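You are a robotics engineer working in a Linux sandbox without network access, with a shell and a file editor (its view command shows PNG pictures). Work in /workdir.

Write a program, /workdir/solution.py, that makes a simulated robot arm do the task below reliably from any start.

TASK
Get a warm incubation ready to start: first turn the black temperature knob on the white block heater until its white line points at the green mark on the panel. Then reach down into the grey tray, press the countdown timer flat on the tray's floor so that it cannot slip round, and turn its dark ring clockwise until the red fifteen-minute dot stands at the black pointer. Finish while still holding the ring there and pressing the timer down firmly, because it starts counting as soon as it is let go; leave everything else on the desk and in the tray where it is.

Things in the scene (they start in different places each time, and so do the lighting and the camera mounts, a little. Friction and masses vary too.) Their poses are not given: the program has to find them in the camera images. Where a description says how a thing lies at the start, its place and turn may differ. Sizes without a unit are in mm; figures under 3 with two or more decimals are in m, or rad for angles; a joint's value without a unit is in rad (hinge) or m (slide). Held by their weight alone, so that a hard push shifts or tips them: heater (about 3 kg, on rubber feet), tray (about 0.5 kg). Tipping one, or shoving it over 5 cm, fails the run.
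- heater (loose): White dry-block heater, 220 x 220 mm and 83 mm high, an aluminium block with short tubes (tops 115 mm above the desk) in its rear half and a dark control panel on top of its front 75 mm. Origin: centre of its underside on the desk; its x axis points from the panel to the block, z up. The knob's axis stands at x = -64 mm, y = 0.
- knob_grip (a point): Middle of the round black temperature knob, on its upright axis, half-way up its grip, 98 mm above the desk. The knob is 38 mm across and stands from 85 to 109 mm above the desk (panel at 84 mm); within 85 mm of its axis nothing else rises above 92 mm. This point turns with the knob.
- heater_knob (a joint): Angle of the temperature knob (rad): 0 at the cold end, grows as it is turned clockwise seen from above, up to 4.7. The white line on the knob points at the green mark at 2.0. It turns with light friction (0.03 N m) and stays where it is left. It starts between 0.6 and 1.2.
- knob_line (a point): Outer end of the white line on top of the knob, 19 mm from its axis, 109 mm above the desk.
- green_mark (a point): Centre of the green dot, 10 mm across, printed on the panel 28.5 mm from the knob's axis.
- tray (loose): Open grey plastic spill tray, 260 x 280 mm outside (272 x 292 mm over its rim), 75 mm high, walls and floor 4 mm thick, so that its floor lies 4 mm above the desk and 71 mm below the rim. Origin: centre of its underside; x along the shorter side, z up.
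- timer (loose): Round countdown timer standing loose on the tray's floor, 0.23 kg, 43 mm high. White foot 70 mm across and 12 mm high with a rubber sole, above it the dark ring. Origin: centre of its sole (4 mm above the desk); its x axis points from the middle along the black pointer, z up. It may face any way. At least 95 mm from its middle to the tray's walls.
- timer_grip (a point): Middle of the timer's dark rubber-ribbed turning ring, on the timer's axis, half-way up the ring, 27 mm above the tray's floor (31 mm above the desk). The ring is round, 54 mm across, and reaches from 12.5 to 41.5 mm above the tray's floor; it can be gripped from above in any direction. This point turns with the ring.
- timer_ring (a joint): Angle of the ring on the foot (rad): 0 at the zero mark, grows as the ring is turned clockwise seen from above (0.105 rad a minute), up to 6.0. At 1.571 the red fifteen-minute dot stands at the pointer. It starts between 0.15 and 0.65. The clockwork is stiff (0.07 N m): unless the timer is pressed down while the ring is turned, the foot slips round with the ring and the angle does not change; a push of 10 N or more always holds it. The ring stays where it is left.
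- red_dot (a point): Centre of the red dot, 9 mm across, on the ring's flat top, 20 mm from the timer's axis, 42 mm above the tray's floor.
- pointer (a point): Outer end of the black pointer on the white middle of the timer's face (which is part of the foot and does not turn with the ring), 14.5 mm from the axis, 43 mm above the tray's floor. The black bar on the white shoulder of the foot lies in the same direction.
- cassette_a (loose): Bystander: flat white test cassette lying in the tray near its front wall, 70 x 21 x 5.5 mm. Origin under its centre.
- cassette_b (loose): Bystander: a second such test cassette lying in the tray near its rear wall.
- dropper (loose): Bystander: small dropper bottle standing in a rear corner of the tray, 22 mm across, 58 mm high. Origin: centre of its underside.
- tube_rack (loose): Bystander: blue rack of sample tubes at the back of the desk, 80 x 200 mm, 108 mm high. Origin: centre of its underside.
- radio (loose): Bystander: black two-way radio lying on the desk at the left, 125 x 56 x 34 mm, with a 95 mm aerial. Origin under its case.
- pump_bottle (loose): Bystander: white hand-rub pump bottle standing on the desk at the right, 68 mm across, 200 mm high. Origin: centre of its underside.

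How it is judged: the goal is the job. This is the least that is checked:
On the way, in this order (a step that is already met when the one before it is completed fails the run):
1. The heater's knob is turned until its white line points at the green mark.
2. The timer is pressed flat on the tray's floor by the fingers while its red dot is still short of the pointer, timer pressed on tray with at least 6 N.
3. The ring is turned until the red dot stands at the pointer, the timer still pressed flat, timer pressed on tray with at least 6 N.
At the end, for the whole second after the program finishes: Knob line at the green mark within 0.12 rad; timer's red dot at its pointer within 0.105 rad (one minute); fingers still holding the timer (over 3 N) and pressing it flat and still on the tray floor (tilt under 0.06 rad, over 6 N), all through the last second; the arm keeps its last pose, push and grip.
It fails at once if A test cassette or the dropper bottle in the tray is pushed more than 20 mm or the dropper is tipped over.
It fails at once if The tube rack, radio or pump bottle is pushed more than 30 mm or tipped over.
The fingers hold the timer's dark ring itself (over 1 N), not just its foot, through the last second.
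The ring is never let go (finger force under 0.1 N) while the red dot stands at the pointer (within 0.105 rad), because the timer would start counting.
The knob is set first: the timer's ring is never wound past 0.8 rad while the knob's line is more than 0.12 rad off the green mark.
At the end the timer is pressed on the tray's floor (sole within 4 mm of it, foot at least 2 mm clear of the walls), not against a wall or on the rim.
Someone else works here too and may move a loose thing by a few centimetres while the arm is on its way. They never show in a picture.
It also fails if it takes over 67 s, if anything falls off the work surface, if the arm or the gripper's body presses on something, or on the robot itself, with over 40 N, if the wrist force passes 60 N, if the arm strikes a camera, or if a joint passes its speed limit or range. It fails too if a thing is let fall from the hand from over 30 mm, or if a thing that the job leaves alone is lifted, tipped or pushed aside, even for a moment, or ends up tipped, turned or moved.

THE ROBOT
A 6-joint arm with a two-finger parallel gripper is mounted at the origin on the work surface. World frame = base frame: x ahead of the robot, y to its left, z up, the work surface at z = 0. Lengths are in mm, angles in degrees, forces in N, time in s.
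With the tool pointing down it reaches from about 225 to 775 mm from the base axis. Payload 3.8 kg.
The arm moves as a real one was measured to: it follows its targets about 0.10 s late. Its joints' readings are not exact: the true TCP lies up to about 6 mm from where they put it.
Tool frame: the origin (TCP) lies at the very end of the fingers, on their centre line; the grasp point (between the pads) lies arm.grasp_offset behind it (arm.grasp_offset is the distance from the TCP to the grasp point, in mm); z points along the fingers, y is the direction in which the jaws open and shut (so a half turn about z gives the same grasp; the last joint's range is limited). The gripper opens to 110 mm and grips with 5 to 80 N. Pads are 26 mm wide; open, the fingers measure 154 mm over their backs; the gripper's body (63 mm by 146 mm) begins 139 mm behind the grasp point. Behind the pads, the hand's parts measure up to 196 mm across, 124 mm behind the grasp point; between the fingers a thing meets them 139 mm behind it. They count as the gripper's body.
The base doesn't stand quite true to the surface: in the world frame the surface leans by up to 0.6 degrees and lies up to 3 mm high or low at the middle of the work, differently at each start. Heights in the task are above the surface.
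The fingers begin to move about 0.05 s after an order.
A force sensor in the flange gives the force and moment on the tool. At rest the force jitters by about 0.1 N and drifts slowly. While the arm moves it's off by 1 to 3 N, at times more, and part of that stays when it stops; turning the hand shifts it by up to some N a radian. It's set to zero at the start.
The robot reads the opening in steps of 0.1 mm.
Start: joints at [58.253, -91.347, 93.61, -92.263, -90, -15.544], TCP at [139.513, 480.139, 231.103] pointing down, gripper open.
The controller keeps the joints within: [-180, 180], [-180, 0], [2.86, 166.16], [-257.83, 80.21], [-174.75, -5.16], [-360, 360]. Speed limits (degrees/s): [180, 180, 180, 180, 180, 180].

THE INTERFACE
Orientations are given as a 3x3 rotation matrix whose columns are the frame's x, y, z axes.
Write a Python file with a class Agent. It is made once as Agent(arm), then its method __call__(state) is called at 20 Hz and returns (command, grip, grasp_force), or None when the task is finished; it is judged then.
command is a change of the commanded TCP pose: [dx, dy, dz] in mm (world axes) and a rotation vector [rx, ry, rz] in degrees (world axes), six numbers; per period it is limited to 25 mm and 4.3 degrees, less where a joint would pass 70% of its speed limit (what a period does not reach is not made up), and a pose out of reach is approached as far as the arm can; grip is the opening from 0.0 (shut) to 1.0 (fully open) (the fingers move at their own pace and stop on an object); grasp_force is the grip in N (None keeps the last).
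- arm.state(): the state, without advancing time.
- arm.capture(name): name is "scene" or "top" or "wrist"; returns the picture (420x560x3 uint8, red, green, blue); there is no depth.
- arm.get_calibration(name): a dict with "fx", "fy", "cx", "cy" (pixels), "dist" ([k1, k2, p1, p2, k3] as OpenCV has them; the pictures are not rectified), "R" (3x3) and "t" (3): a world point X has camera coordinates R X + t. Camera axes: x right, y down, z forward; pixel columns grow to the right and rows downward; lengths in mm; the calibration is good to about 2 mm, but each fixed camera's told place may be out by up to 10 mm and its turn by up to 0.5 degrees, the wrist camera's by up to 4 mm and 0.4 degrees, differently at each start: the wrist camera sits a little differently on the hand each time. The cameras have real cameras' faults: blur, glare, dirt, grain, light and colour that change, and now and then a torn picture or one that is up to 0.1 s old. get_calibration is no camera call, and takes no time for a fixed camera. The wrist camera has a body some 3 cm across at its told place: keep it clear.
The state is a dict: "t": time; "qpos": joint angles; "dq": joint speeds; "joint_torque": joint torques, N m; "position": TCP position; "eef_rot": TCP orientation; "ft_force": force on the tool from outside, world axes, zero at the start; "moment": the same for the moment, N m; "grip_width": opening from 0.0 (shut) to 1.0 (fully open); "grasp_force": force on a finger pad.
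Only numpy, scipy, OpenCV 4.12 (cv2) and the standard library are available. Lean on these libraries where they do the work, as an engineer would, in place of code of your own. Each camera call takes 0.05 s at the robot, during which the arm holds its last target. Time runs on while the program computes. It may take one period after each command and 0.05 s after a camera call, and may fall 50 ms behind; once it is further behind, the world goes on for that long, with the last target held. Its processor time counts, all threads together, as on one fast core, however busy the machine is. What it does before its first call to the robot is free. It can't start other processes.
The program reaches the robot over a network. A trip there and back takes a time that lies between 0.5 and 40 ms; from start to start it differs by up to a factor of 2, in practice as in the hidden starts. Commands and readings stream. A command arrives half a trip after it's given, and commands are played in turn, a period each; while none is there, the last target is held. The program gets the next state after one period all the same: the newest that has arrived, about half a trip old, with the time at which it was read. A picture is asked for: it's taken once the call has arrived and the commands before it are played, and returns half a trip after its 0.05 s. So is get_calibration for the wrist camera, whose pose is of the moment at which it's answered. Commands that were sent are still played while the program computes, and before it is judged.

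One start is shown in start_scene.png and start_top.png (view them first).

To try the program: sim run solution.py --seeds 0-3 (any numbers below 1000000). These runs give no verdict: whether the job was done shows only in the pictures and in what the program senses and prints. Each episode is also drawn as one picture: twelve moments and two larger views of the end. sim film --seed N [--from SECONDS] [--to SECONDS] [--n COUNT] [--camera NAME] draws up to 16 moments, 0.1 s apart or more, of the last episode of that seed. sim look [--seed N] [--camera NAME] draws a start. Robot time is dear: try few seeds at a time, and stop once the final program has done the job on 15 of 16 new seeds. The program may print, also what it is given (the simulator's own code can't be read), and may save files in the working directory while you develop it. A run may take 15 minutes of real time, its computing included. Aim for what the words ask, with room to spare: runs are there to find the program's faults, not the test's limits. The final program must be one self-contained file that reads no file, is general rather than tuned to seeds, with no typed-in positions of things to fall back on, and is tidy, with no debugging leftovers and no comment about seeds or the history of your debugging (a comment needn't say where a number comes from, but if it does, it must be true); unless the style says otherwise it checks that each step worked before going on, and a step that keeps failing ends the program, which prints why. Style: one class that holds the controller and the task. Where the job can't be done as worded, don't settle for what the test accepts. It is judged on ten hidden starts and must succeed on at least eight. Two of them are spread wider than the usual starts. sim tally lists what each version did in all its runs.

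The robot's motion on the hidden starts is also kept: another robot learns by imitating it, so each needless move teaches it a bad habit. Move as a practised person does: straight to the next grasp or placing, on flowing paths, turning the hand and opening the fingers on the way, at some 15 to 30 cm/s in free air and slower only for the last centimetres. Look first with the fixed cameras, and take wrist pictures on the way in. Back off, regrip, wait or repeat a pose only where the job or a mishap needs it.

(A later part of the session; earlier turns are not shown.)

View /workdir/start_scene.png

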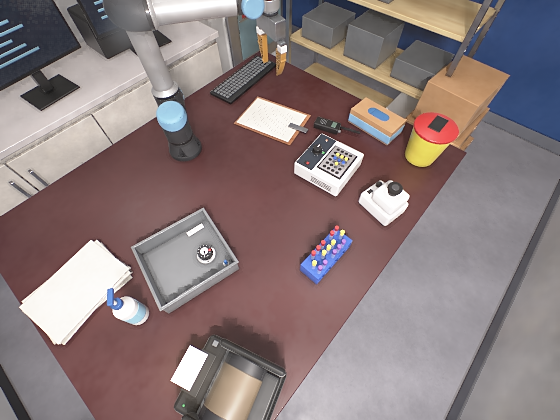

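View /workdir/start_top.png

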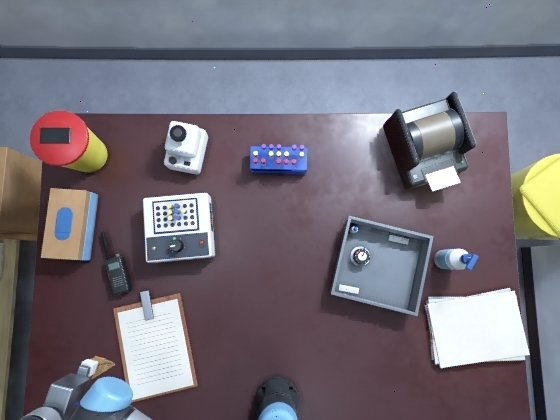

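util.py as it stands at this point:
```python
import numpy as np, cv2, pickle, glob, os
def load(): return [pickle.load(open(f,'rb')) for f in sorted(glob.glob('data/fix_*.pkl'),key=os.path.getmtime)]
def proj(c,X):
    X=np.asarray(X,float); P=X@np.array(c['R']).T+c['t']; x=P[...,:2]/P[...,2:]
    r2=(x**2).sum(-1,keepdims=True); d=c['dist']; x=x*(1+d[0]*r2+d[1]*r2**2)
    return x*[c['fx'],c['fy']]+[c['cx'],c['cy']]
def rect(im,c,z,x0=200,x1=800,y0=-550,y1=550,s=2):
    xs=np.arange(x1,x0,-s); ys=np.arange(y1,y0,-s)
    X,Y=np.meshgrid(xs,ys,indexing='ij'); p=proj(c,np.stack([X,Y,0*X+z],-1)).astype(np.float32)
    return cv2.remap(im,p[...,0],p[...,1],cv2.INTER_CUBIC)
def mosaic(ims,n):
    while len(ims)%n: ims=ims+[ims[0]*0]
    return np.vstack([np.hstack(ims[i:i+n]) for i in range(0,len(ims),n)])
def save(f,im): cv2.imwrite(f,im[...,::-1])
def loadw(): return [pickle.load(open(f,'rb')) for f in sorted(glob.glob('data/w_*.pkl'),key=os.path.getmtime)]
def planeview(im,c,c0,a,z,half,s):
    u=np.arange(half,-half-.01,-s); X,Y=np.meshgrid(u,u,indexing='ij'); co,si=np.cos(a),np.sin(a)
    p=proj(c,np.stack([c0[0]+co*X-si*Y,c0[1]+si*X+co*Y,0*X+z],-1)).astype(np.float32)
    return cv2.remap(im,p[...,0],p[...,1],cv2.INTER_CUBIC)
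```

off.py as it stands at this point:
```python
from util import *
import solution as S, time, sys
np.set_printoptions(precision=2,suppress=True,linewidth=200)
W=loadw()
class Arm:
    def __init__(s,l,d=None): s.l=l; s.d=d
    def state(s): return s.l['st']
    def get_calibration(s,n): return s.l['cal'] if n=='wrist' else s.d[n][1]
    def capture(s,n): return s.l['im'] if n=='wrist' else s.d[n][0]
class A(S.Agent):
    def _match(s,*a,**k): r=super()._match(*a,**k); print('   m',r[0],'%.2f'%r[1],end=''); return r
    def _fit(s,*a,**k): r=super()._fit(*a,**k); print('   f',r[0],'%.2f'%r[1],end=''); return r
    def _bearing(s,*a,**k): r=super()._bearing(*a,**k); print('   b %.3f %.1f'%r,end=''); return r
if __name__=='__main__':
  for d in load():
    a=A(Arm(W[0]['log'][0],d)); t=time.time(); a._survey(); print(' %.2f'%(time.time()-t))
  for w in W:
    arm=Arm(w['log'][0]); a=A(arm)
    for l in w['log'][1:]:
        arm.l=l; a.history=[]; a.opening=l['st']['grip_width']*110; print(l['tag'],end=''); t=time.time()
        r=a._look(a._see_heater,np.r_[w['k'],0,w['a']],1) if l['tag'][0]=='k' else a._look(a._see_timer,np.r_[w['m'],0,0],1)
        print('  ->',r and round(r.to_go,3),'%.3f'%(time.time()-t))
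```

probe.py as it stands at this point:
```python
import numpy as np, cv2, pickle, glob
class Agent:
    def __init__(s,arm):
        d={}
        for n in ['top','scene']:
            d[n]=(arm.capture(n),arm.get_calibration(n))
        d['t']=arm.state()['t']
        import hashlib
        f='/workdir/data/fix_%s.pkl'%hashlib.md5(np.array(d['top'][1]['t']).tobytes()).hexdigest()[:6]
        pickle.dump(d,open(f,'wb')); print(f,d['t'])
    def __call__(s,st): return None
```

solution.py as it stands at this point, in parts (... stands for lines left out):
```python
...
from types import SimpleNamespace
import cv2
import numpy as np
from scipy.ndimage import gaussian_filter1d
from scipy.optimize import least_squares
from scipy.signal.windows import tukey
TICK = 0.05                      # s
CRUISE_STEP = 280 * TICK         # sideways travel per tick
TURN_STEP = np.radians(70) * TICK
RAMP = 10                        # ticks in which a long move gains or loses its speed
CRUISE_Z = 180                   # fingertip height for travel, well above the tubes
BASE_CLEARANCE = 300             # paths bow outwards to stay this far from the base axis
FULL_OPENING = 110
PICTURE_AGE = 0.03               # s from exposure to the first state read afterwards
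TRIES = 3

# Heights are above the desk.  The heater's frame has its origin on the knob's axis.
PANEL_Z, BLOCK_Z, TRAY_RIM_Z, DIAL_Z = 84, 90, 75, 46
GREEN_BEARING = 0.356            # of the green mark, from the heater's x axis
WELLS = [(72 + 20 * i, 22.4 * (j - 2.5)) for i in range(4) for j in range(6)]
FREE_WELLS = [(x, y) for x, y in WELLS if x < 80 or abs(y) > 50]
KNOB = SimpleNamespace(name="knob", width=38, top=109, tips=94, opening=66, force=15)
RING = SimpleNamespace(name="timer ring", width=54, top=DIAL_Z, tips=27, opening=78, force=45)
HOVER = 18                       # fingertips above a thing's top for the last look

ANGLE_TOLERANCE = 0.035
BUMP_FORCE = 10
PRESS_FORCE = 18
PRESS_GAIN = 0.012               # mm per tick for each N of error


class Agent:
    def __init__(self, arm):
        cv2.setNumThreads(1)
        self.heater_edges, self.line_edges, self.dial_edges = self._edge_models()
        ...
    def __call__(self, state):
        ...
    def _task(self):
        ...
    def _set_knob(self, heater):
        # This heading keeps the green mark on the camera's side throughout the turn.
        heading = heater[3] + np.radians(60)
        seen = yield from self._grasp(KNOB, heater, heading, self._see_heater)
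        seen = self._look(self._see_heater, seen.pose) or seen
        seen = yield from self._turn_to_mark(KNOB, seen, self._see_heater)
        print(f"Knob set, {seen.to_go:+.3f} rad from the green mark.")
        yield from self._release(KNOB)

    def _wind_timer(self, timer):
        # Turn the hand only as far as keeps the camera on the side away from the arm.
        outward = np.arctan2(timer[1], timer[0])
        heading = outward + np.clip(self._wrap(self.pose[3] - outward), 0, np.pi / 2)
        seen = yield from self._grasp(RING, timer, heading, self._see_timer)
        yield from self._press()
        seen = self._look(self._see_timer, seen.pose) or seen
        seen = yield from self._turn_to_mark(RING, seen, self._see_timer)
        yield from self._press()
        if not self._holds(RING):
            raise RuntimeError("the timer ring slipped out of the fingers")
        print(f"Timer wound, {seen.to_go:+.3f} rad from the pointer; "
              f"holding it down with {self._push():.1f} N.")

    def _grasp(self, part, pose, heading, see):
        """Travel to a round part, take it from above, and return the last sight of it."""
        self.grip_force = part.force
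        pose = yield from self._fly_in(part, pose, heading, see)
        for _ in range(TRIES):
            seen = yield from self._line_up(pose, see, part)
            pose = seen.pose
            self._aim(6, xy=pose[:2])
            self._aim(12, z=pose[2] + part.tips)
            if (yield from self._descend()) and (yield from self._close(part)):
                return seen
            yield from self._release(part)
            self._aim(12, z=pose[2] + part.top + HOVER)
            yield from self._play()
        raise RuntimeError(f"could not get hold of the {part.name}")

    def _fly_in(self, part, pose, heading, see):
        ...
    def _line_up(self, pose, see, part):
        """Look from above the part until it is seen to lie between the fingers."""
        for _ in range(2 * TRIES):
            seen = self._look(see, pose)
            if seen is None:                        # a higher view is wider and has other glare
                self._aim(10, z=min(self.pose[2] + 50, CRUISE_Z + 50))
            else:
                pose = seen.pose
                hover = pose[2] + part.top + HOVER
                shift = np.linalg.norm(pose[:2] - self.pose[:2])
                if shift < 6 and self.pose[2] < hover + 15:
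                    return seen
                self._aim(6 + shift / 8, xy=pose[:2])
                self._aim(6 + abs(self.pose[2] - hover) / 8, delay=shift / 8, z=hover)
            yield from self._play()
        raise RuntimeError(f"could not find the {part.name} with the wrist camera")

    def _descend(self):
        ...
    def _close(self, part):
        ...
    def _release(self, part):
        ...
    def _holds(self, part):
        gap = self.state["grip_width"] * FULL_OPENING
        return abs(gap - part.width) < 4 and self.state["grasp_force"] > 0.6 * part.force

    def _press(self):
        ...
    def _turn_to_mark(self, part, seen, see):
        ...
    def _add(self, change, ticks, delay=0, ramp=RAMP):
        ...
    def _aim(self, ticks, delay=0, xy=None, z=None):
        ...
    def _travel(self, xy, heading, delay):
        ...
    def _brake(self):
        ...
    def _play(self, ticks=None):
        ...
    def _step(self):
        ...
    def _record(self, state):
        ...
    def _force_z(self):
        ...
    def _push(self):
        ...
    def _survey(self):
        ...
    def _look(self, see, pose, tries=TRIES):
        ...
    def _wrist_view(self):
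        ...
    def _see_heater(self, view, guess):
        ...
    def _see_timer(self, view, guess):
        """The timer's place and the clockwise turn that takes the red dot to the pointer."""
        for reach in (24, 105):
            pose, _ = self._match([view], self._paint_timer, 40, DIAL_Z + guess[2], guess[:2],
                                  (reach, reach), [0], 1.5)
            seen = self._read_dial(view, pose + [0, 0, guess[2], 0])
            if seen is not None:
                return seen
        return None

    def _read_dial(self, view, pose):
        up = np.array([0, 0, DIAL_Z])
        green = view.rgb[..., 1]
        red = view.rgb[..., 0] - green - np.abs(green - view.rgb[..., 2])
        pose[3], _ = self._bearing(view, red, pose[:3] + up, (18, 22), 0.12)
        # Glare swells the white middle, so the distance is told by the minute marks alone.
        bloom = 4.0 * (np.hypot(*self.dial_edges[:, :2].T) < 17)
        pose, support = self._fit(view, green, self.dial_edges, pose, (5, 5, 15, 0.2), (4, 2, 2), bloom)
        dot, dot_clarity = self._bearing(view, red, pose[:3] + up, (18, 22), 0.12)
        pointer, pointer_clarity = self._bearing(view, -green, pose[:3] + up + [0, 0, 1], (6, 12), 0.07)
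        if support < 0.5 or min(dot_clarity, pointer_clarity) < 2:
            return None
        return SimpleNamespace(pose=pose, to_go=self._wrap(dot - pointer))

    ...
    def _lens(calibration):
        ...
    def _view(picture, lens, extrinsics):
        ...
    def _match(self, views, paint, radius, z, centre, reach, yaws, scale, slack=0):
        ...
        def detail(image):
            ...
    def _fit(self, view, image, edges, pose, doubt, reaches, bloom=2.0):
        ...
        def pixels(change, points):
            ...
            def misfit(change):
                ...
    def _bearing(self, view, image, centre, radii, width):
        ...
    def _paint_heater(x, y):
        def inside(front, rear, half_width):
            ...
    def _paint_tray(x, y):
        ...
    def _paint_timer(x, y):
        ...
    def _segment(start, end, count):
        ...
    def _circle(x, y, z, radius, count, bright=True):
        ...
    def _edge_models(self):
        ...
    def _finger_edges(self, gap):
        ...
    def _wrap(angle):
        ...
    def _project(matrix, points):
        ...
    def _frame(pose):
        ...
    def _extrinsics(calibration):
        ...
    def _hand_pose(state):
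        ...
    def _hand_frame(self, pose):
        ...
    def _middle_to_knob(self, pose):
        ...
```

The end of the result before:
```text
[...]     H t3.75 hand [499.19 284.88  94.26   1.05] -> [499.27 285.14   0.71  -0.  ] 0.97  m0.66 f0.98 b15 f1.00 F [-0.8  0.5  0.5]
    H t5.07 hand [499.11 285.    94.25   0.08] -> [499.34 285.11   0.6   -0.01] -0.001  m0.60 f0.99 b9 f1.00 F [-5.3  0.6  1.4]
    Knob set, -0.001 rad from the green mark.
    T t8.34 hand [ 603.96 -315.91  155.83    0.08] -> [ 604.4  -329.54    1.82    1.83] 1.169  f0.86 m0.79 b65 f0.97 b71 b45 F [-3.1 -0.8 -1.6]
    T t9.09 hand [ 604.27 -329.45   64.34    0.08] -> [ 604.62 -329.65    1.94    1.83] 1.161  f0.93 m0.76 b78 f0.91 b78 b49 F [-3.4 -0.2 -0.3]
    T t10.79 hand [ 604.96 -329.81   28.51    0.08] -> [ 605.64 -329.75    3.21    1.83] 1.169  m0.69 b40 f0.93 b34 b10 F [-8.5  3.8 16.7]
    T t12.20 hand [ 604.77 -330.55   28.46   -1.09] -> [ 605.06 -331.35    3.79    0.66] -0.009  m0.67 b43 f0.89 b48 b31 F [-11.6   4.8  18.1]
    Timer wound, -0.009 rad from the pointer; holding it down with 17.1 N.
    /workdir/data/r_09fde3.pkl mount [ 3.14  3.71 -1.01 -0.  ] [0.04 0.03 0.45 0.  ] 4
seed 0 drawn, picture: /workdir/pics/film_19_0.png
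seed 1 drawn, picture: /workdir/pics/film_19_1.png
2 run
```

```bash
cd /workdir; cat > show.py <<'E'
from util import *
import sys
np.set_printoptions(precision=1,suppress=True,linewidth=200,threshold=99999)
ims=[]
for n in sys.argv[2:]:
    d=pickle.load(open('data/r_%s.pkl'%n,'rb'))
    L=d['log'];L[:,4]=np.degrees(L[:,4]);L[:,8]=np.degrees(L[:,8])
    t0=float(sys.argv[1])
    if t0>0: print(np.c_[L[:,0]*10,L[:,[1,2,3,4,7,9,10,11,15,16,17]]][L[:,0]>t0])
    ims+=[cv2.resize(p[150:330,190:370],None,fx=2,fy=2,interpolation=cv2.INTER_CUBIC) for n,p in d['pics'] if n=='wrist'][-10:]
save('a.png',mosaic(ims,5))
E
python3 show.py 9 09fde3; python3 show.py 0 a97fb4 09fde3
```

View /workdir/a.png

View /workdir/pics/film_19_1.png

```text
[[  90.4  604.3 -329.5   65.2    4.4   63.7   -3.5   -0.    -0.8   78.     0.    -0.5]
 [  91.4  604.3 -329.5   64.1    4.4   62.5   -3.2   -0.     0.5   78.     0.    -0.5]
 [  91.9  604.4 -329.5   63.8    4.4   60.2   -3.4   -0.2    1.    78.     0.    -0.5]
 [  92.4  604.5 -329.6   63.2    4.4   56.5   -3.5    0.3    1.    78.     0.    -0.5]
 [  92.9  604.6 -329.7   61.7    4.4   51.8   -3.9    1.4    1.2   78.     0.    -0.5]
 [  93.4  604.6 -329.7   59.1    4.4   46.5   -4.1    0.     1.3   78.     0.    -0.5]
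 [  93.9  604.7 -329.7   55.4    4.4   41.2   -4.1    0.2    0.4   78.     0.    -0.5]
 [  94.4  604.7 -329.7   50.7    4.4   36.4   -3.8   -0.1    1.2   78.     0.    -0.5]
 [  94.9  604.7 -329.7   45.6    4.4   32.8   -3.6    0.6   -0.2   78.     0.    -0.5]
 [  95.4  604.6 -329.7   40.6    4.4   30.4   -3.7    0.9   -0.    78.     0.    -0.5]
 [  95.9  604.5 -329.6   36.2    4.4   29.2   -3.7    0.7    0.1   78.     0.    -0.5]
 [  96.4  604.5 -329.5   32.8    4.4   28.9   -3.6   -0.2   -0.4   78.     0.    -0.5]
 [  96.9  604.5 -329.6   30.7    4.4   28.9   -2.8    0.6   -0.    78.     0.    -0.5]
 [  97.4  604.5 -329.6   29.5    4.4   28.9   -3.5    0.3    1.    78.     0.    -0.5]
 [  97.9  604.5 -329.6   29.     4.4   28.9   -4.     0.1    0.7   69.     0.    -0.5]
 [  98.4  604.6 -329.6   28.9    4.4   28.9   -4.3    0.5    1.2   52.2    5.     1. ]
 [  98.9  604.6 -329.6   28.9    4.4   28.7   -4.3    0.8    1.3   50.5   45.     1. ]
 [  99.4  604.6 -329.5   28.9    4.4   28.5   -5.     1.2    1.4   50.5   45.     1. ]
 [  99.9  604.6 -329.6   28.8    4.4   28.3   -5.8    1.3    2.9   50.5   45.     1. ]
 [ 100.4  604.6 -329.6   28.8    4.4   28.2   -6.     1.6    5.2   50.5   45.     1. ]
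 [ 100.9  604.6 -329.6   28.8    4.4   28.    -6.8    2.7    7.1   50.5   45.     1. ]
 [ 101.4  604.6 -329.6   28.7    4.4   27.9   -7.5    2.7    8.8   50.5   45.     1. ]
 [ 101.9  604.7 -329.6   28.7    4.4   27.8   -7.1    3.1    9.5   50.5   45.     1. ]
 [ 102.4  604.7 -329.7   28.7    4.4   27.7   -7.4    3.    10.6   50.5   45.     1. ]
 [ 102.9  604.8 -329.7   28.7    4.4   27.6   -7.4    3.1   11.2   50.5   45.     1. ]
 [ 103.4  604.8 -329.7   28.6    4.4   27.5   -7.6    3.4   12.1   50.5   45.     1. ]
 [ 103.9  604.8 -329.7   28.6    4.4   27.4   -8.2    3.3   12.6   50.5   45.     1. ]
 [ 104.4  604.9 -329.7   28.6    4.4   27.4   -7.8    3.4   14.    50.5   45.     1. ]
 [ 104.9  604.9 -329.7   28.6    4.4   27.3   -8.5    3.6   14.1   50.5   45.     1. ]
 [ 105.4  604.9 -329.8   28.6    4.4   27.3   -8.4    3.6   14.7   50.5   45.     1. ]
 [ 105.9  604.9 -329.8   28.6    4.4   27.2   -8.6    3.8   15.    50.5   45.     1. ]
 [ 106.4  604.9 -329.8   28.6    4.4   27.2   -8.4    3.5   15.5   50.5   45.     1. ]
 [ 106.9  605.  -329.8   28.5    4.4   27.1   -8.5    3.8   15.9   50.5   45.     1. ]
 [ 107.4  605.  -329.8   28.5    4.4   27.1   -8.2    3.9   16.4   50.5   45.     1. ]
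 [ 108.4  605.  -329.8   28.5    4.4   27.1   -8.6    3.8   16.5   50.5   45.     1. ]
 [ 108.9  605.  -329.8   28.5    4.2   27.1   -8.6    4.2   16.6   50.5   45.     1. ]
 [ 109.4  605.  -329.8   28.5    3.6   27.    -8.7    4.3   17.1   50.5   45.     1. ]
 [ 109.9  605.  -329.9   28.5    2.2   27.    -8.2    3.9   16.9   50.5   45.     1. ]
 [ 110.4  605.  -329.9   28.5    0.1   27.    -9.3    3.7   16.9   50.5   45.     1. ]
 [ 110.9  605.  -329.9   28.5   -2.6   27.    -9.7    3.4   17.    50.5   45.     1. ]
 [ 111.4  605.  -329.9   28.5   -5.6   26.9   -9.1    3.7   16.6   50.5   45.     1. ]
 [ 111.9  605.  -330.    28.5   -8.7   26.9   -9.8    4.1   17.8   50.5   45.     1. ]
 [ 112.4  605.  -330.    28.5  -11.9   26.9   -9.9    4.2   16.9   50.5   45.     1. ]
 [ 112.9  605.  -330.1   28.5  -15.1   26.9   -9.6    3.5   17.3   50.5   45.     1. ]
 [ 113.4  605.  -330.1   28.5  -18.3   26.9  -10.2    4.8   17.6   50.5   45.     1. ]
 [ 113.9  605.  -330.2   28.5  -21.6   26.8   -9.5    3.7   17.3   50.5   45.     1. ]
 [ 114.4  604.9 -330.2   28.5  -24.8   26.8  -10.6    2.8   17.3   50.5   45.     1. ]
 [ 114.9  604.9 -330.2   28.5  -28.    26.8  -10.4    3.6   17.4   50.5   45.     1. ]
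 [ 115.4  604.9 -330.3   28.5  -31.2   26.8  -11.8    4.1   18.1   50.5   45.     1. ]
 [ 115.9  604.9 -330.3   28.4  -34.5   26.8  -11.9    4.    18.3   50.5   45.     1. ]
 [ 116.4  604.9 -330.3   28.4  -37.7   26.8  -11.4    3.5   18.5   50.5   45.     1. ]
 [ 116.9  604.8 -330.4   28.4  -40.9   26.8  -12.2    4.    17.8   50.5   45.     1. ]
 [ 117.4  604.8 -330.4   28.4  -44.1   26.8  -11.3    4.1   18.7   50.5   45.     1. ]
 [ 117.9  604.8 -330.4   28.4  -47.3   26.8  -12.1    4.3   18.8   50.5   45.     1. ]
 [ 118.4  604.8 -330.5   28.4  -50.6   26.8  -12.6    3.2   19.9   50.5   45.     1. ]
 [ 118.9  604.7 -330.5   28.4  -53.7   26.8  -12.2    5.1   19.4   50.5   45.     1. ]
 [ 119.4  604.7 -330.5   28.4  -56.7   26.8  -12.6    4.1   19.4   50.5   45.     1. ]
 [ 119.9  604.7 -330.5   28.4  -59.2   26.8  -12.3    4.    19.    50.5   45.     1. ]
 [ 120.4  604.7 -330.5   28.5  -60.9   26.8  -10.7    4.    18.4   50.5   45.     1. ]
 [ 120.9  604.8 -330.5   28.4  -61.9   26.8  -11.3    4.2   18.5   50.5   45.     1. ]
 [ 121.4  604.8 -330.5   28.4  -62.3   26.8  -11.9    4.5   18.3   50.5   45.     1. ]
 [ 122.5  604.8 -330.5   28.5  -62.5   26.8  -11.4    4.7   18.5   50.5   45.     1. ]
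 [ 123.   604.8 -330.5   28.4  -62.6   26.8  -11.7    5.    18.8   50.5   45.     1. ]
 [ 123.5  604.8 -330.5   28.5  -62.6   26.8  -11.5    4.2   18.7   50.5   45.     1. ]
 [ 124.   604.8 -330.5   28.4  -62.6   26.8  -11.7    4.2   18.7   50.5   45.     1. ]
 [ 124.5  604.8 -330.5   28.5  -62.6   26.8  -11.6    4.3   18.9   50.5   45.     1. ]
 [ 125.   604.8 -330.5   28.4  -62.6   26.8  -11.5    4.7   18.4   50.5   45.     1. ]
 [ 125.5  604.8 -330.5   28.4  -62.6   26.8  -11.7    4.5   18.6   50.5   45.     1. ]
 [ 126.   604.8 -330.5   28.4  -62.6   26.8  -11.7    4.3   18.9   50.5   45.     1. ]
 [ 126.5  604.8 -330.5   28.5  -62.6   26.8  -11.7    4.7   18.9   50.5   45.     1. ]
 [ 127.   604.8 -330.5   28.5  -62.6   26.8  -11.7    4.5   18.9   50.5   45.     1. ]
 [ 127.5  604.8 -330.5   28.5  -62.6   26.8  -11.9    4.4   18.5   50.5   45.     1. ]
 [ 128.   604.8 -330.6   28.4  -62.6   26.8  -11.5    4.6   18.8   50.5   45.     1. ]
 [ 128.5  604.8 -330.5   28.4  -62.6   26.8  -11.5    4.8   18.9   50.5   45.     1. ]
 [ 129.   604.8 -330.5   28.4  -62.6   26.8  -11.6    4.7   18.8   50.5   45.     1. ]
 [ 129.5  604.8 -330.5   28.5  -62.6   26.8  -12.     4.7   19.2   50.5   45.     1. ]
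 [ 130.   604.8 -330.5   28.4  -62.6   26.8  -11.6    4.3   18.7   50.5   45.     1. ]
 [ 130.5  604.8 -330.5   28.4  -62.6   26.8  -12.     4.4   18.9   50.5   45.     1. ]
 [ 131.   604.8 -330.5   28.4  -62.6   26.8  -11.6    4.2   18.7   50.5   45.     1. ]
 [ 131.5  604.8 -330.5   28.4  -62.6   26.8  -12.     4.3   18.6   50.5   45.     1. ]
 [ 132.   604.8 -330.5   28.5  -62.6   26.8  -11.9    4.1   18.8   50.5   45.     1. ]
 [ 132.5  604.8 -330.5   28.4  -62.6   26.8  -11.8    4.4   18.8   50.5   45.     1. ]
 [ 133.   604.8 -330.5   28.4  -62.6   26.8  -12.     4.7   19.    50.5   45.     1. ]
 [ 133.5  604.8 -330.5   28.4  -62.6   26.8  -11.6    4.8   18.9   50.5   45.     1. ]
 [ 134.   604.8 -330.6   28.5  -62.6   26.8  -11.8    4.4   18.9   50.5   45.     1. ]]
```

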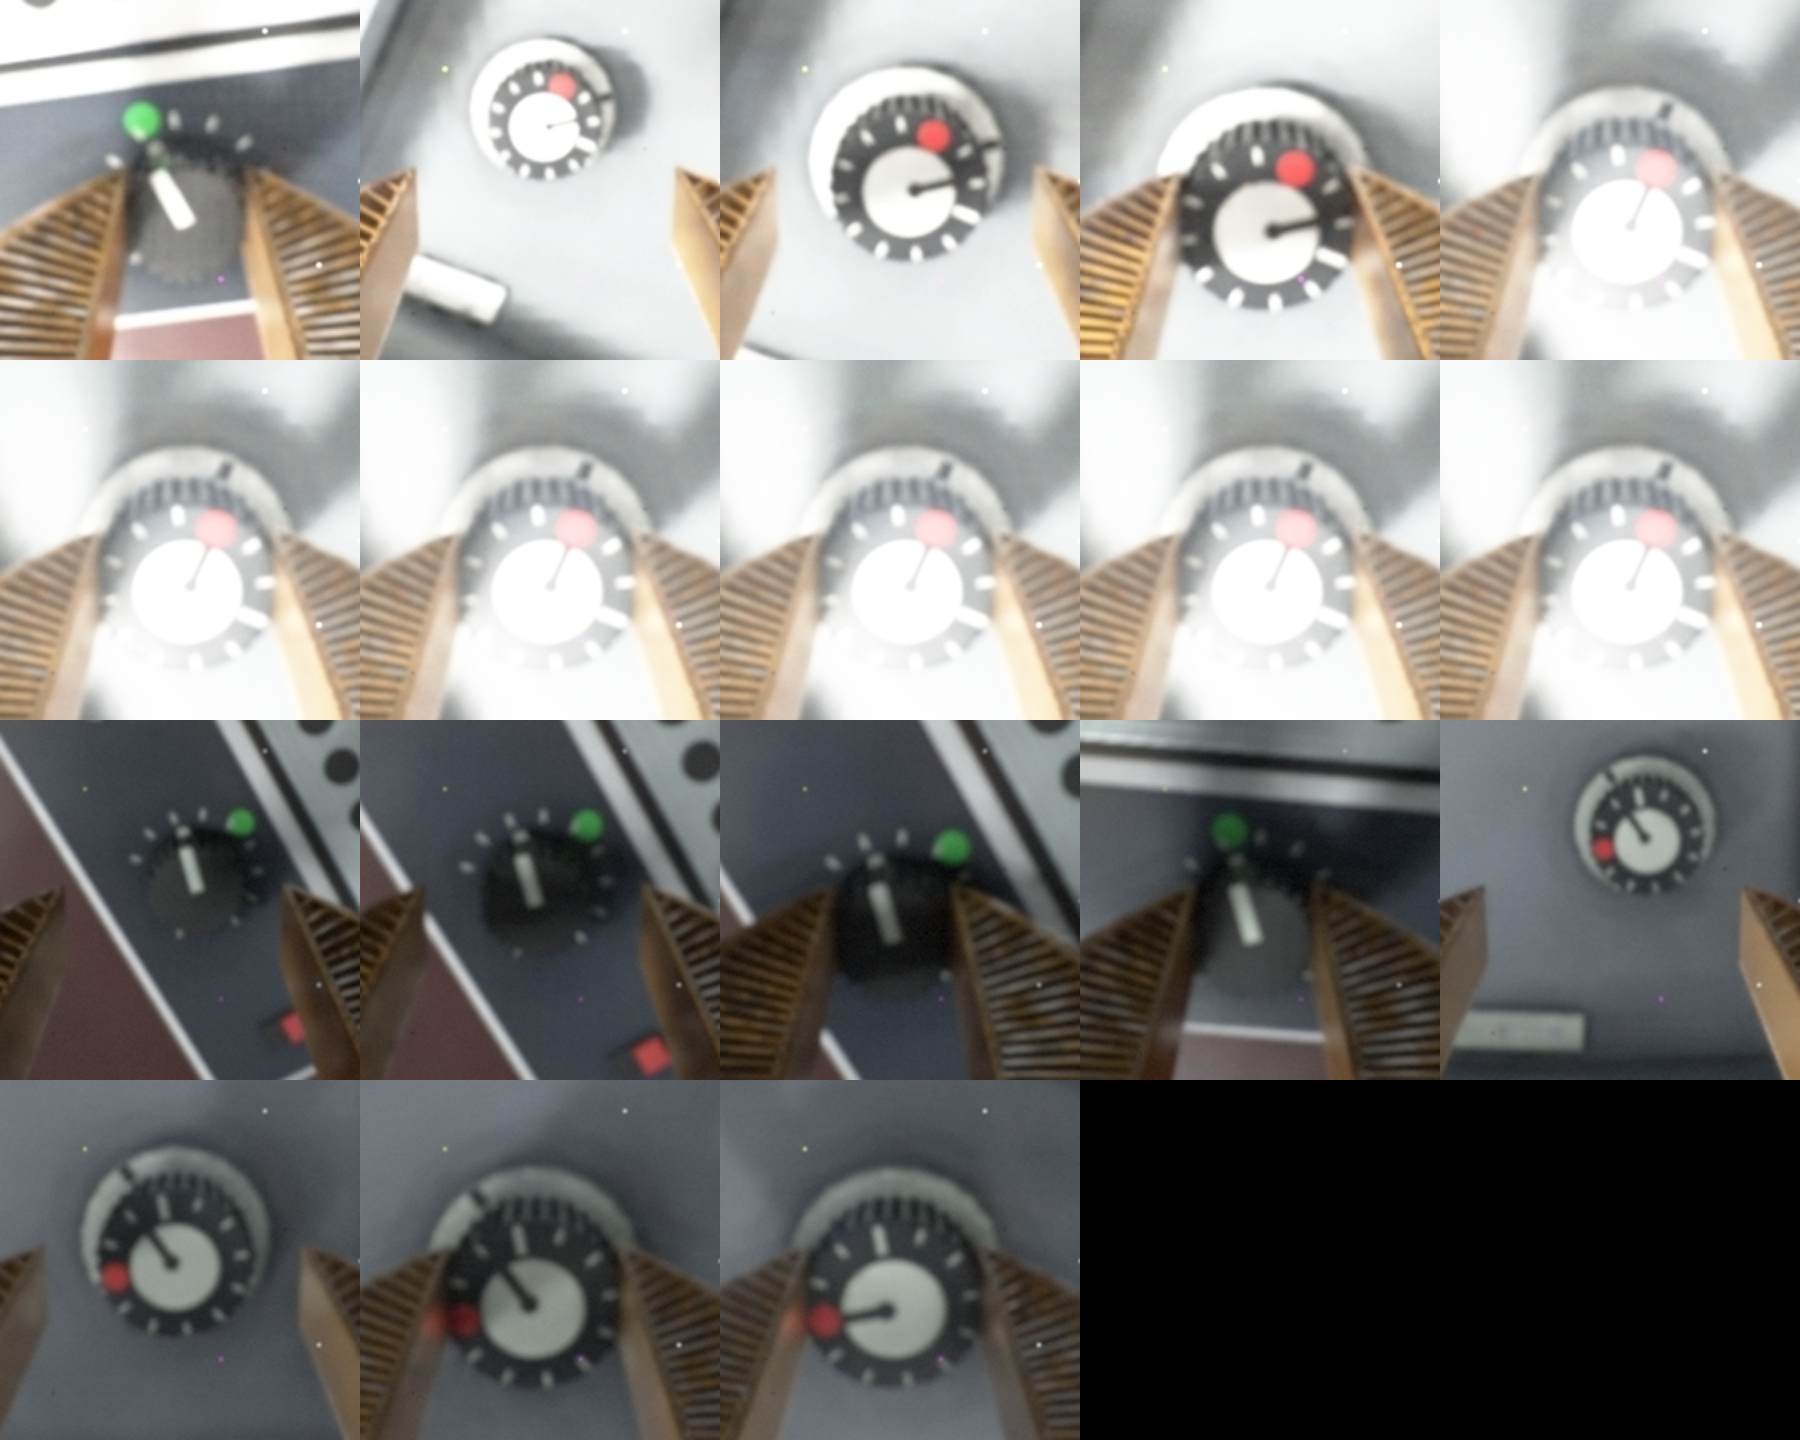

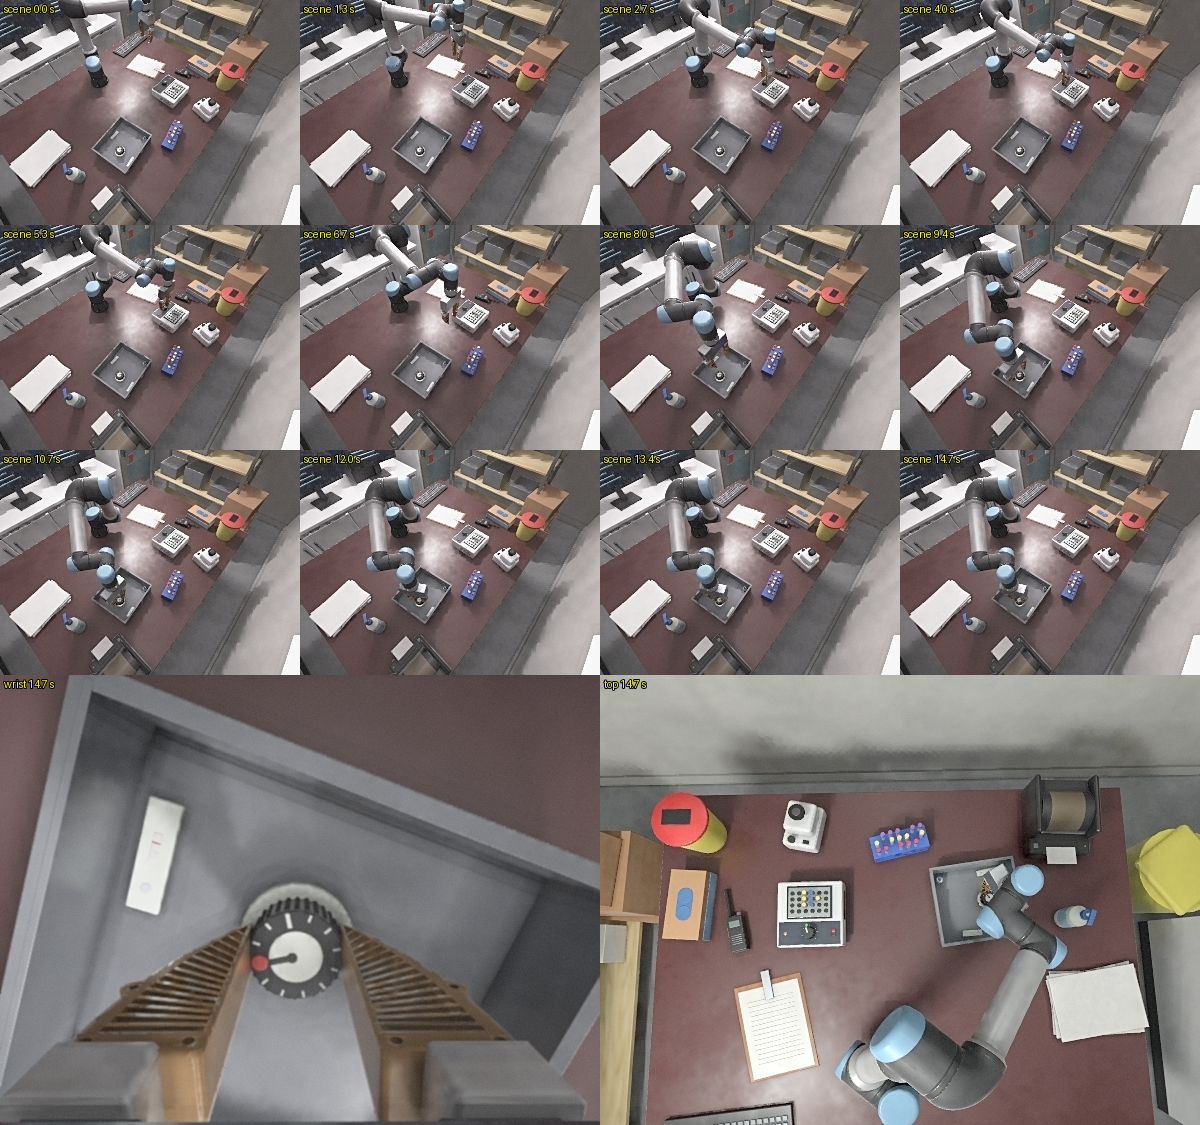

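```bash
cd /workdir; python3 - <<'E'
s=open('solution.py').read()
def rep(a,b):
    global s
    assert s.count(a)==1,a
    s=s.replace(a,b)
rep("""        seen = self._look(self._see_heater, seen.pose) or seen
""","")
rep("""        seen = self._look(self._see_timer, seen.pose) or seen
        seen = yield from self._turn_to_mark(RING, seen, self._see_timer)
""","""        seen = yield from self._turn_to_mark(RING, seen, self._see_held_timer)
""")
rep("""            self._aim(12, z=pose[2] + part.tips)
            if (yield from self._descend()) and (yield from self._close(part)):
                return seen
""","""            self._aim(13, z=pose[2] + part.tips)
            if (yield from self._descend()) and (yield from self._close(part)):
                seen = self._look(see, pose) or seen
                if np.linalg.norm(seen.pose[:2] - self.pose[:2]) < 5:
                    return seen
""")
rep("if shift < 6 and","if shift < 10 and")
rep("abs(gap - part.width) < 4 and","-8 < gap - part.width < 4 and")
rep("PRESS_GAIN = 0.012 ","PRESS_GAIN = 0.018 ")
rep("PICTURE_AGE = 0.03","PICTURE_AGE = 0.04")
rep("""            seen = self._read_dial(view, pose + [0, 0, guess[2], 0])
""","""            seen = self._read_dial(view, pose + [0, 0, guess[2], 0], (5, 5, 15, 0.2), 0.5)
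""")
rep("""    def _read_dial(self, view, pose):
        up =""","""    def _see_held_timer(self, view, guess):
        \"\"\"The same for a timer in the hand: its place is known, so a washed-out dial will do.\"\"\"
        return self._read_dial(view, guess.copy(), (1, 1, 0.5, 0.2), 0.25)

    def _read_dial(self, view, pose, doubt, least_support):
        up =""")
rep("pose, (5, 5, 15, 0.2), (4, 2, 2), bloom)","pose, doubt, (4, 2, 2), bloom)")
rep("if support < 0.5 or min(","if support < least_support or min(")
open('solution.py','w').write(s)
s=open('mkdev.sh').read()
rep("    def __call__(s,st):","    def _see_held_timer(s,v,g): return s._rep(super()._see_held_timer(v,g),v,g,'U')\n    def __call__(s,st):")
open('mkdev.sh','w').write(s)
E
cat > off3.py <<'E'
from off import *
d=pickle.load(open('data/r_a97fb4.pkl','rb'))
a=A(Arm(W[0]['log'][0]))
for i,M,g,k,p,st in d['looks'][-6:]:
    v=a._view(d['pics'][i][1],a.lens,np.eye(4)); v.matrix=M
    r=a._see_held_timer(v,g); print(g,r)
E
python3 off3.py; sh mkdev.sh 0; sim run dev.py --seeds 2-7
```

```text
   b 5.297 23.4   f [525.42 216.4    5.24   5.34] 0.73   b 5.297 23.4   b 5.332 10.9[524.99 216.92   5.35   6.27] namespace(pose=array([525.42, 216.4 ,   5.24,   5.34]), to_go=np.float64(-0.034906585039887084))
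   b 5.306 14.8   f [525.46 216.42   5.29   5.34] 0.76   b 5.306 14.9   b 5.323 11.5[524.99 216.92   5.35   6.27] namespace(pose=array([525.46, 216.42,   5.29,   5.34]), to_go=np.float64(-0.017453292519943098))
   b 5.306 16.1   f [525.47 216.43   5.32   5.34] 0.76   b 5.297 16.1   b 5.323 10.7[524.99 216.92   5.35   6.27] namespace(pose=array([525.47, 216.43,   5.32,   5.34]), to_go=np.float64(-0.02617993877991509))
   b 5.297 18.1   f [525.42 216.43   5.31   5.34] 0.66   b 5.288 17.8   b 5.332 10.6[524.99 216.92   5.35   6.27] namespace(pose=array([525.42, 216.43,   5.31,   5.34]), to_go=np.float64(-0.04363323129985908))
   b 5.297 15.7   f [525.43 216.41   5.32   5.34] 0.72   b 5.297 15.7   b 5.332 10.9[524.99 216.92   5.35   6.27] namespace(pose=array([525.43, 216.41,   5.32,   5.34]), to_go=np.float64(-0.034906585039887084))
   b 5.288 16.6   f [525.42 216.43   5.27   5.34] 0.72   b 5.288 16.6   b 5.332 10.6[524.99 216.92   5.35   6.27] namespace(pose=array([525.42, 216.43,   5.27,   5.34]), to_go=np.float64(-0.04363323129985908))
seed 2: ran (13.59 s, 0.41 s of it while the program computed)
  peaks (forces smoothed over 0.04 s; joint_speed as a share of its limit): {'wrist_N': 19.68, 'joint_speed': 0.36}
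  printed:
    survey [ 521.53 -228.97    0.     -0.42] [503. 149.   0.   0.]  m1.02 m0.76 m0.78
    H t3.64 hand [ 521.4  -228.78  161.15    0.63] -> [ 514.84 -242.63   -2.51   -0.4 ] 0.843  f0.94 m0.84 f0.99 b77 f1.00 F [-0.5 -1.3 -0.4]
    H t4.25 hand [ 514.87 -242.39  127.3     0.63] -> [ 514.83 -242.48   -1.51   -0.4 ] 0.846  f0.93 m0.80 f0.95 b56 f1.00 F [-0.7 -0.6  0.1]
    H t5.22 hand [ 514.72 -242.3    92.46    0.63] -> [ 514.98 -242.06   -0.84   -0.4 ] 0.844  m0.67 f0.92 b16 f1.00 F [-2.3  0.8  1.5]
    H t6.39 hand [ 514.69 -242.03   92.46   -0.21] -> [ 515.08 -242.03   -1.38   -0.4 ] 0.005  m0.64 f0.98 b28 f1.00 F [-3.6  2.2  2.6]
    Knob set, +0.005 rad from the green mark.
    T t8.88 hand [503.01 148.84 154.9    0.29] -> [499.71 143.13   3.86   4.01] 1.161  f0.93 m0.75 b79 f0.97 b88 b49 F [-0.8 -0.7 -2.4]
    T t9.63 hand [499.58 143.12  64.45   0.29] -> [500.35 143.44   6.1    4.01] 1.169  f0.93 m0.73 b81 f0.92 b108 b74 F [-1.1 -1.   0.5]
    T t10.53 hand [500.36 143.43  33.13   0.29] -> [500.14 143.6    4.85   4.01] 1.187  m0.69 b54 f0.94 b69 b9 F [-1.4 -1.4  0.7]
    U t12.29 hand [501.16 142.85  32.7   -0.9 ] -> [501.12 143.06   4.85   2.83] -0.009  b68 f0.89 b73 b14 F [-6.6 -5.2 18.1]
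    Timer wound, -0.009 rad from the pointer; holding it down with 17.8 N.
    /workdir/data/r_37d0fb.pkl mount [ 4.15 -0.13  1.02  0.01] [0.12 0.12 0.46 0.  ] 4
seed 3: ran (12.94 s, 0.53 s of it while the program computed)
  peaks (forces smoothed over 0.04 s; joint_speed as a share of its limit): {'wrist_N': 19.28, 'joint_speed': 0.36}
  printed:
    survey [451.35 183.31   0.     0.1 ] [ 497. -296.    0.    0.]  m0.91 m0.91 m0.81
    H t2.29 hand [451.19 183.44 161.21   1.15] -> [450.31 187.81  -3.59   0.06] 1.055  f0.95 m0.77 f0.99 b117 f1.00 F [-0.  -0.7 -1.2]
    H t2.90 hand [450.22 187.75 127.38   1.15] -> [450.41 188.12  -2.78   0.06] 1.051  f0.94 m0.71 f0.97 b120 f1.00 F [ 0.5 -0.8 -0.2]
    H t3.92 hand [450.36 188.11  91.22   1.15] -> [450.51 188.13  -2.06   0.06] 1.052  m0.60 f0.91 b41 f1.00 F [-1.2 -0.2 -0. ]
    H t5.33 hand [450.3  188.3   91.22   0.1 ] -> [450.46 188.57  -2.54   0.06] 0.002  m0.57 f0.96 b24 f1.00 F [-0.8  0.1  0.2]
    Knob set, +0.002 rad from the green mark.
    T t8.19 hand [ 497.   -295.86  155.82    0.1 ] -> [ 492.67 -297.29   -0.47    1.77] 1.196  f0.94 m0.78 b96 f0.98 b99 b55 F [ 0.1 -2.9 -2.5]
    T t8.94 hand [ 492.57 -297.19   64.4     0.1 ] -> [ 493.53 -297.39    0.69    1.77] 1.187  f0.86 m0.75 b86 f0.91 b97 b76 F [ 0.2 -1.1 -0.7]
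    T t9.84 hand [ 493.51 -297.42   27.69    0.1 ] -> [ 493.4  -297.21   -0.83    1.77] 1.178  m0.70 b34 f0.92 b32 b10 F [-0.  -1.6  0. ]
    U t11.64 hand [ 493.82 -298.51   27.32   -1.08] -> [ 493.68 -298.44   -0.82    0.6 ] 0.017  b44 f0.94 b44 b9 F [-7.1 -2.9 17.1]
    Timer wound, +0.017 rad from the pointer; holding it down with 17.8 N.
    /workdir/data/r_fde600.pkl mount [ 1.16  0.82 -1.72  0.  ] [0.16 0.06 0.6  0.  ] 4
seed 4: ran (14.07 s, 0.5 s of it while the program computed)
  peaks (forces smoothed over 0.04 s; joint_speed as a share of its limit): {'wrist_N': 18.8, 'joint_speed': 0.37}
  printed:
    survey [ 461.35 -266.69    0.      0.1 ] [591.  98.   0.   0.]  m0.92 m0.87 m0.77
    H t3.69 hand [ 461.22 -266.48  161.17    1.15] -> [ 471.76 -274.11    2.76    0.13] 1.096  f0.90 m0.79 f1.00 b39 f1.00 F [ 0.   0.1 -1. ]
    H t4.30 hand [ 471.49 -273.91  127.35    1.15] -> [ 472.17 -273.72    3.96    0.13] 1.106  f0.85 m0.75 f0.99 b9 f1.00 F [ 0.4  0.1 -0.6]
    H t5.30 hand [ 472.07 -273.67   97.96    1.15] -> [ 472.16 -273.46    4.18    0.13] 1.099  m0.62 f0.99 b9 f1.00 F [-0.9  1.6  0.9]
    H t6.69 hand [ 472.01 -273.6    97.94    0.06] -> [ 472.32 -273.67    4.04    0.12] 0.009  m0.58 f0.99 b37 f1.00 F [-1.1  4.4  2. ]
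    Knob set, +0.009 rad from the green mark.
    T t9.22 hand [590.93  97.86 154.88   0.16] -> [601.66  91.2    7.07   1.5 ] 1.143  f0.90 m0.82 b104 f0.84 b108 b57 F [ 1.1  3.2 -0.9]
    T t9.97 hand [601.52  91.22  64.39   0.16] -> [602.8   91.17   8.69   1.5 ] 1.161  f0.93 m0.78 b94 f0.85 b88 b79 F [0.8 2.4 0.3]
    T t10.87 hand [602.77  91.22  35.68   0.16] -> [603.    91.3    8.49   1.5 ] 1.161  m0.73 b65 f0.91 b54 b84 F [-0.5  3.6  0.8]
    U t12.77 hand [603.63  90.47  35.25  -0.99] -> [603.51  90.42   7.     0.35] 0.017  b98 f0.90 b97 b20 F [-1.2  0.1 18.5]
    Timer wound, +0.017 rad from the pointer; holding it down with 18.4 N.
    /workdir/data/r_0099f9.pkl mount [ 0.85  0.85  2.78 -0.  ] [0.16 0.06 0.62 0.  ] 4
seed 5: ran (12.07 s, 0.51 s of it while the program computed)
  peaks (forces smoothed over 0.04 s; joint_speed as a share of its limit): {'wrist_N': 19.66, 'joint_speed': 0.37}
  printed:
    survey [479.13 224.78   0.    -0.31] [463. -88.   0.   0.]  m0.81 m0.91 m0.77
    H t2.30 hand [478.95 224.88 161.18   0.73] -> [481.8  226.33   0.81  -0.36] 0.874  f0.93 m0.83 f0.99 b37 f1.00 F [ 1.8 -0.9 -0.3]
    H t2.91 hand [481.67 226.29 127.36   0.73] -> [481.93 226.65   2.31  -0.36] 0.875  f0.82 m0.79 f0.92 b73 f1.00 F [ 1.4 -0.2  0.1]
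    H t3.92 hand [481.93 226.62  96.32   0.73] -> [481.81 226.71   2.69  -0.36] 0.875  m0.62 f0.94 b73 f1.00 F [ 0.8 -1.   0.5]
    H t5.17 hand [482.04 226.37  96.31  -0.14] -> [482.15 226.8    2.76  -0.36] 0.015  m0.58 f0.94 b6 f1.00 F [ 3.4 -3.   0.6]
    Knob set, +0.015 rad from the green mark.
    T t7.42 hand [463.12 -87.84 155.81  -0.14] -> [464.9  -90.96   2.43   4.34] 1.283  f0.94 m0.78 b91 f0.92 b102 b53 F [ 2.1 -1.5 -1.1]
    T t8.18 hand [464.78 -90.91  64.37  -0.14] -> [464.96 -90.74   0.63   4.34] 1.283  f0.87 m0.76 b89 f0.93 b94 b12 F [ 2.4 -1.2  0.4]
    T t9.07 hand [464.92 -90.72  27.62  -0.14] -> [465.17 -90.65   0.99   4.34] 1.274  m0.65 b62 f0.92 b62 b7 F [ 1.9 -1.3  1.4]
    U t10.78 hand [465.22 -91.52  27.27  -1.41] -> [465.38 -92.67   3.34   3.07] 0.026  b77 f0.90 b77 b56 F [-4.3 -5.6 19. ]
    Timer wound, +0.026 rad from the pointer; holding it down with 18.6 N.
    /workdir/data/r_8a68ad.pkl mount [-1.28 -0.21  1.45  0.01] [0.12 0.09 0.98 0.  ] 4
seed 6: ran (14.48 s, 0.51 s of it while the program computed)
  peaks (forces smoothed over 0.04 s; joint_speed as a share of its limit): {'wrist_N': 19.63, 'joint_speed': 0.36}
  printed:
    survey [ 372.4  -276.69    0.     -0.21] [524. 215.   0.   0.]  m0.77 m0.75 m0.79
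    H t3.59 hand [ 372.3  -276.46  161.12    0.84] -> [ 372.47 -277.9     3.18   -0.27] 1.083  f0.92 m0.80 f0.99 b50 f1.00 F [ 0.6 -1.  -1. ]
    H t4.22 hand [ 372.39 -277.79  127.38    0.84] -> [ 372.8  -277.71    4.64   -0.27] 1.069  f0.81 m0.73 f0.99 b10 f1.00 F [ 1.1 -1.1  0.2]
    H t5.24 hand [ 372.83 -277.74   98.66    0.84] -> [ 372.97 -277.48    4.77   -0.27] 1.073  m0.61 f0.97 b7 f1.00 F [ 0.7 -1.7  0.3]
    H t6.65 hand [ 372.82 -277.77   98.66   -0.23] -> [ 373.15 -277.68    4.65   -0.27] 0.011  m0.59 f0.98 b29 f1.00 F [ 1.7 -4.3 -0.8]
    Knob set, +0.011 rad from the green mark.
    T t9.57 hand [523.96 214.8  155.85   0.39] -> [529.84 211.9    9.24   0.87] 1.353  f0.90 m0.75 b15 f0.87 b15 b28 F [ 1.6 -1.3 -1.4]
    T t10.32 hand [529.68 211.89  64.4    0.39] -> [529.32 211.36   5.04   0.87] 1.361  f0.69 m0.74 b24 f0.85 b24 b64 F [ 0.9 -2.2 -0.3]
    T t11.22 hand [529.25 211.38  32.03   0.39] -> [530.45 211.83   7.81   0.87] 1.353  m0.70 b43 f0.85 b45 b78 F [ 0.4 -2.2  0.9]
    U t13.18 hand [529.79 211.06  31.64  -0.96] -> [530.52 209.77   7.85   5.8 ] 0.035  b48 f0.85 b30 b32 F [-5.7 -9.3 18.5]
    Timer wound, +0.035 rad from the pointer; holding it down with 18.1 N.
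    /workdir/data/r_2d54d5.pkl mount [ 1.92 -0.16 -2.6  -0.  ] [0.26 0.14 0.94 0.  ] 4
seed 7: ran (12.81 s, 0.44 s of it while the program computed)
  peaks (forces smoothed over 0.04 s; joint_speed as a share of its limit): {'wrist_N': 19.9, 'joint_speed': 0.37}
  printed:
    survey [421.53 301.03   0.    -0.42] [ 568. -237.    0.    0.]  m0.85 m0.92 m0.81
    H t1.92 hand [421.36 301.12 161.22   0.63] -> [424.95 295.78   2.84  -0.41] 1.085  f0.93 m0.81 f1.00 b88 f1.00 F [ 0.4 -1.  -2.1]
    H t2.52 hand [424.84 295.77 127.37   0.63] -> [424.95 296.02   2.94  -0.41] 1.099  f0.95 m0.73 f0.97 b122 f1.00 F [-0.5 -0.7  0.3]
    H t3.52 hand [424.8  296.13  96.9    0.63] -> [424.87 296.3    3.39  -0.41] 1.091  m0.57 f0.94 b28 f1.00 F [-0.9 -0.2  0.8]
    H t4.90 hand [424.84 296.2   96.94  -0.46] -> [425.01 296.59   2.73  -0.41] 0.008  m0.57 f1.00 b26 f1.00 F [-1.9 -1.8  1.3]
    Knob set, +0.008 rad from the green mark.
    T t8.00 hand [ 567.94 -236.87  155.79   -0.4 ] -> [ 570.76 -243.89    2.93    5.76] 1.204  f0.97 m0.76 b41 f0.93 b42 b52 F [-1.1 -3.3 -1. ]
    T t8.76 hand [ 570.63 -243.83   64.3    -0.4 ] -> [ 571.52 -243.86    2.8     5.76] 1.196  f0.93 m0.72 b38 f0.92 b35 b77 F [-0.7 -2.7  0.2]
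    T t9.66 hand [ 571.51 -243.8    29.8    -0.4 ] -> [ 571.8  -243.8     2.33    5.77] 1.204  m0.71 b18 f0.91 b19 b21 F [-1.5 -1.5  1.4]
    U t11.51 hand [ 571.76 -244.68   29.35   -1.6 ] -> [ 571.71 -244.88    2.25    4.56] -0.009  b16 f0.87 b18 b7 F [-9.  -2.3 18.5]
    Timer wound, -0.009 rad from the pointer; holding it down with 17.7 N.
    /workdir/data/r_86ea86.pkl mount [ 1.57  1.75 -1.98 -0.  ] [0.26 0.02 0.68 0.  ] 4
seed 2 drawn, picture: /workdir/pics/film_25_2.png
seed 3 drawn, picture: /workdir/pics/film_25_3.png
seed 4 drawn, picture: /workdir/pics/film_25_4.png
seed 5 drawn, picture: /workdir/pics/film_25_5.png
seed 6 drawn, picture: /workdir/pics/film_25_6.png
seed 7 drawn, picture: /workdir/pics/film_25_7.png
6 run
```

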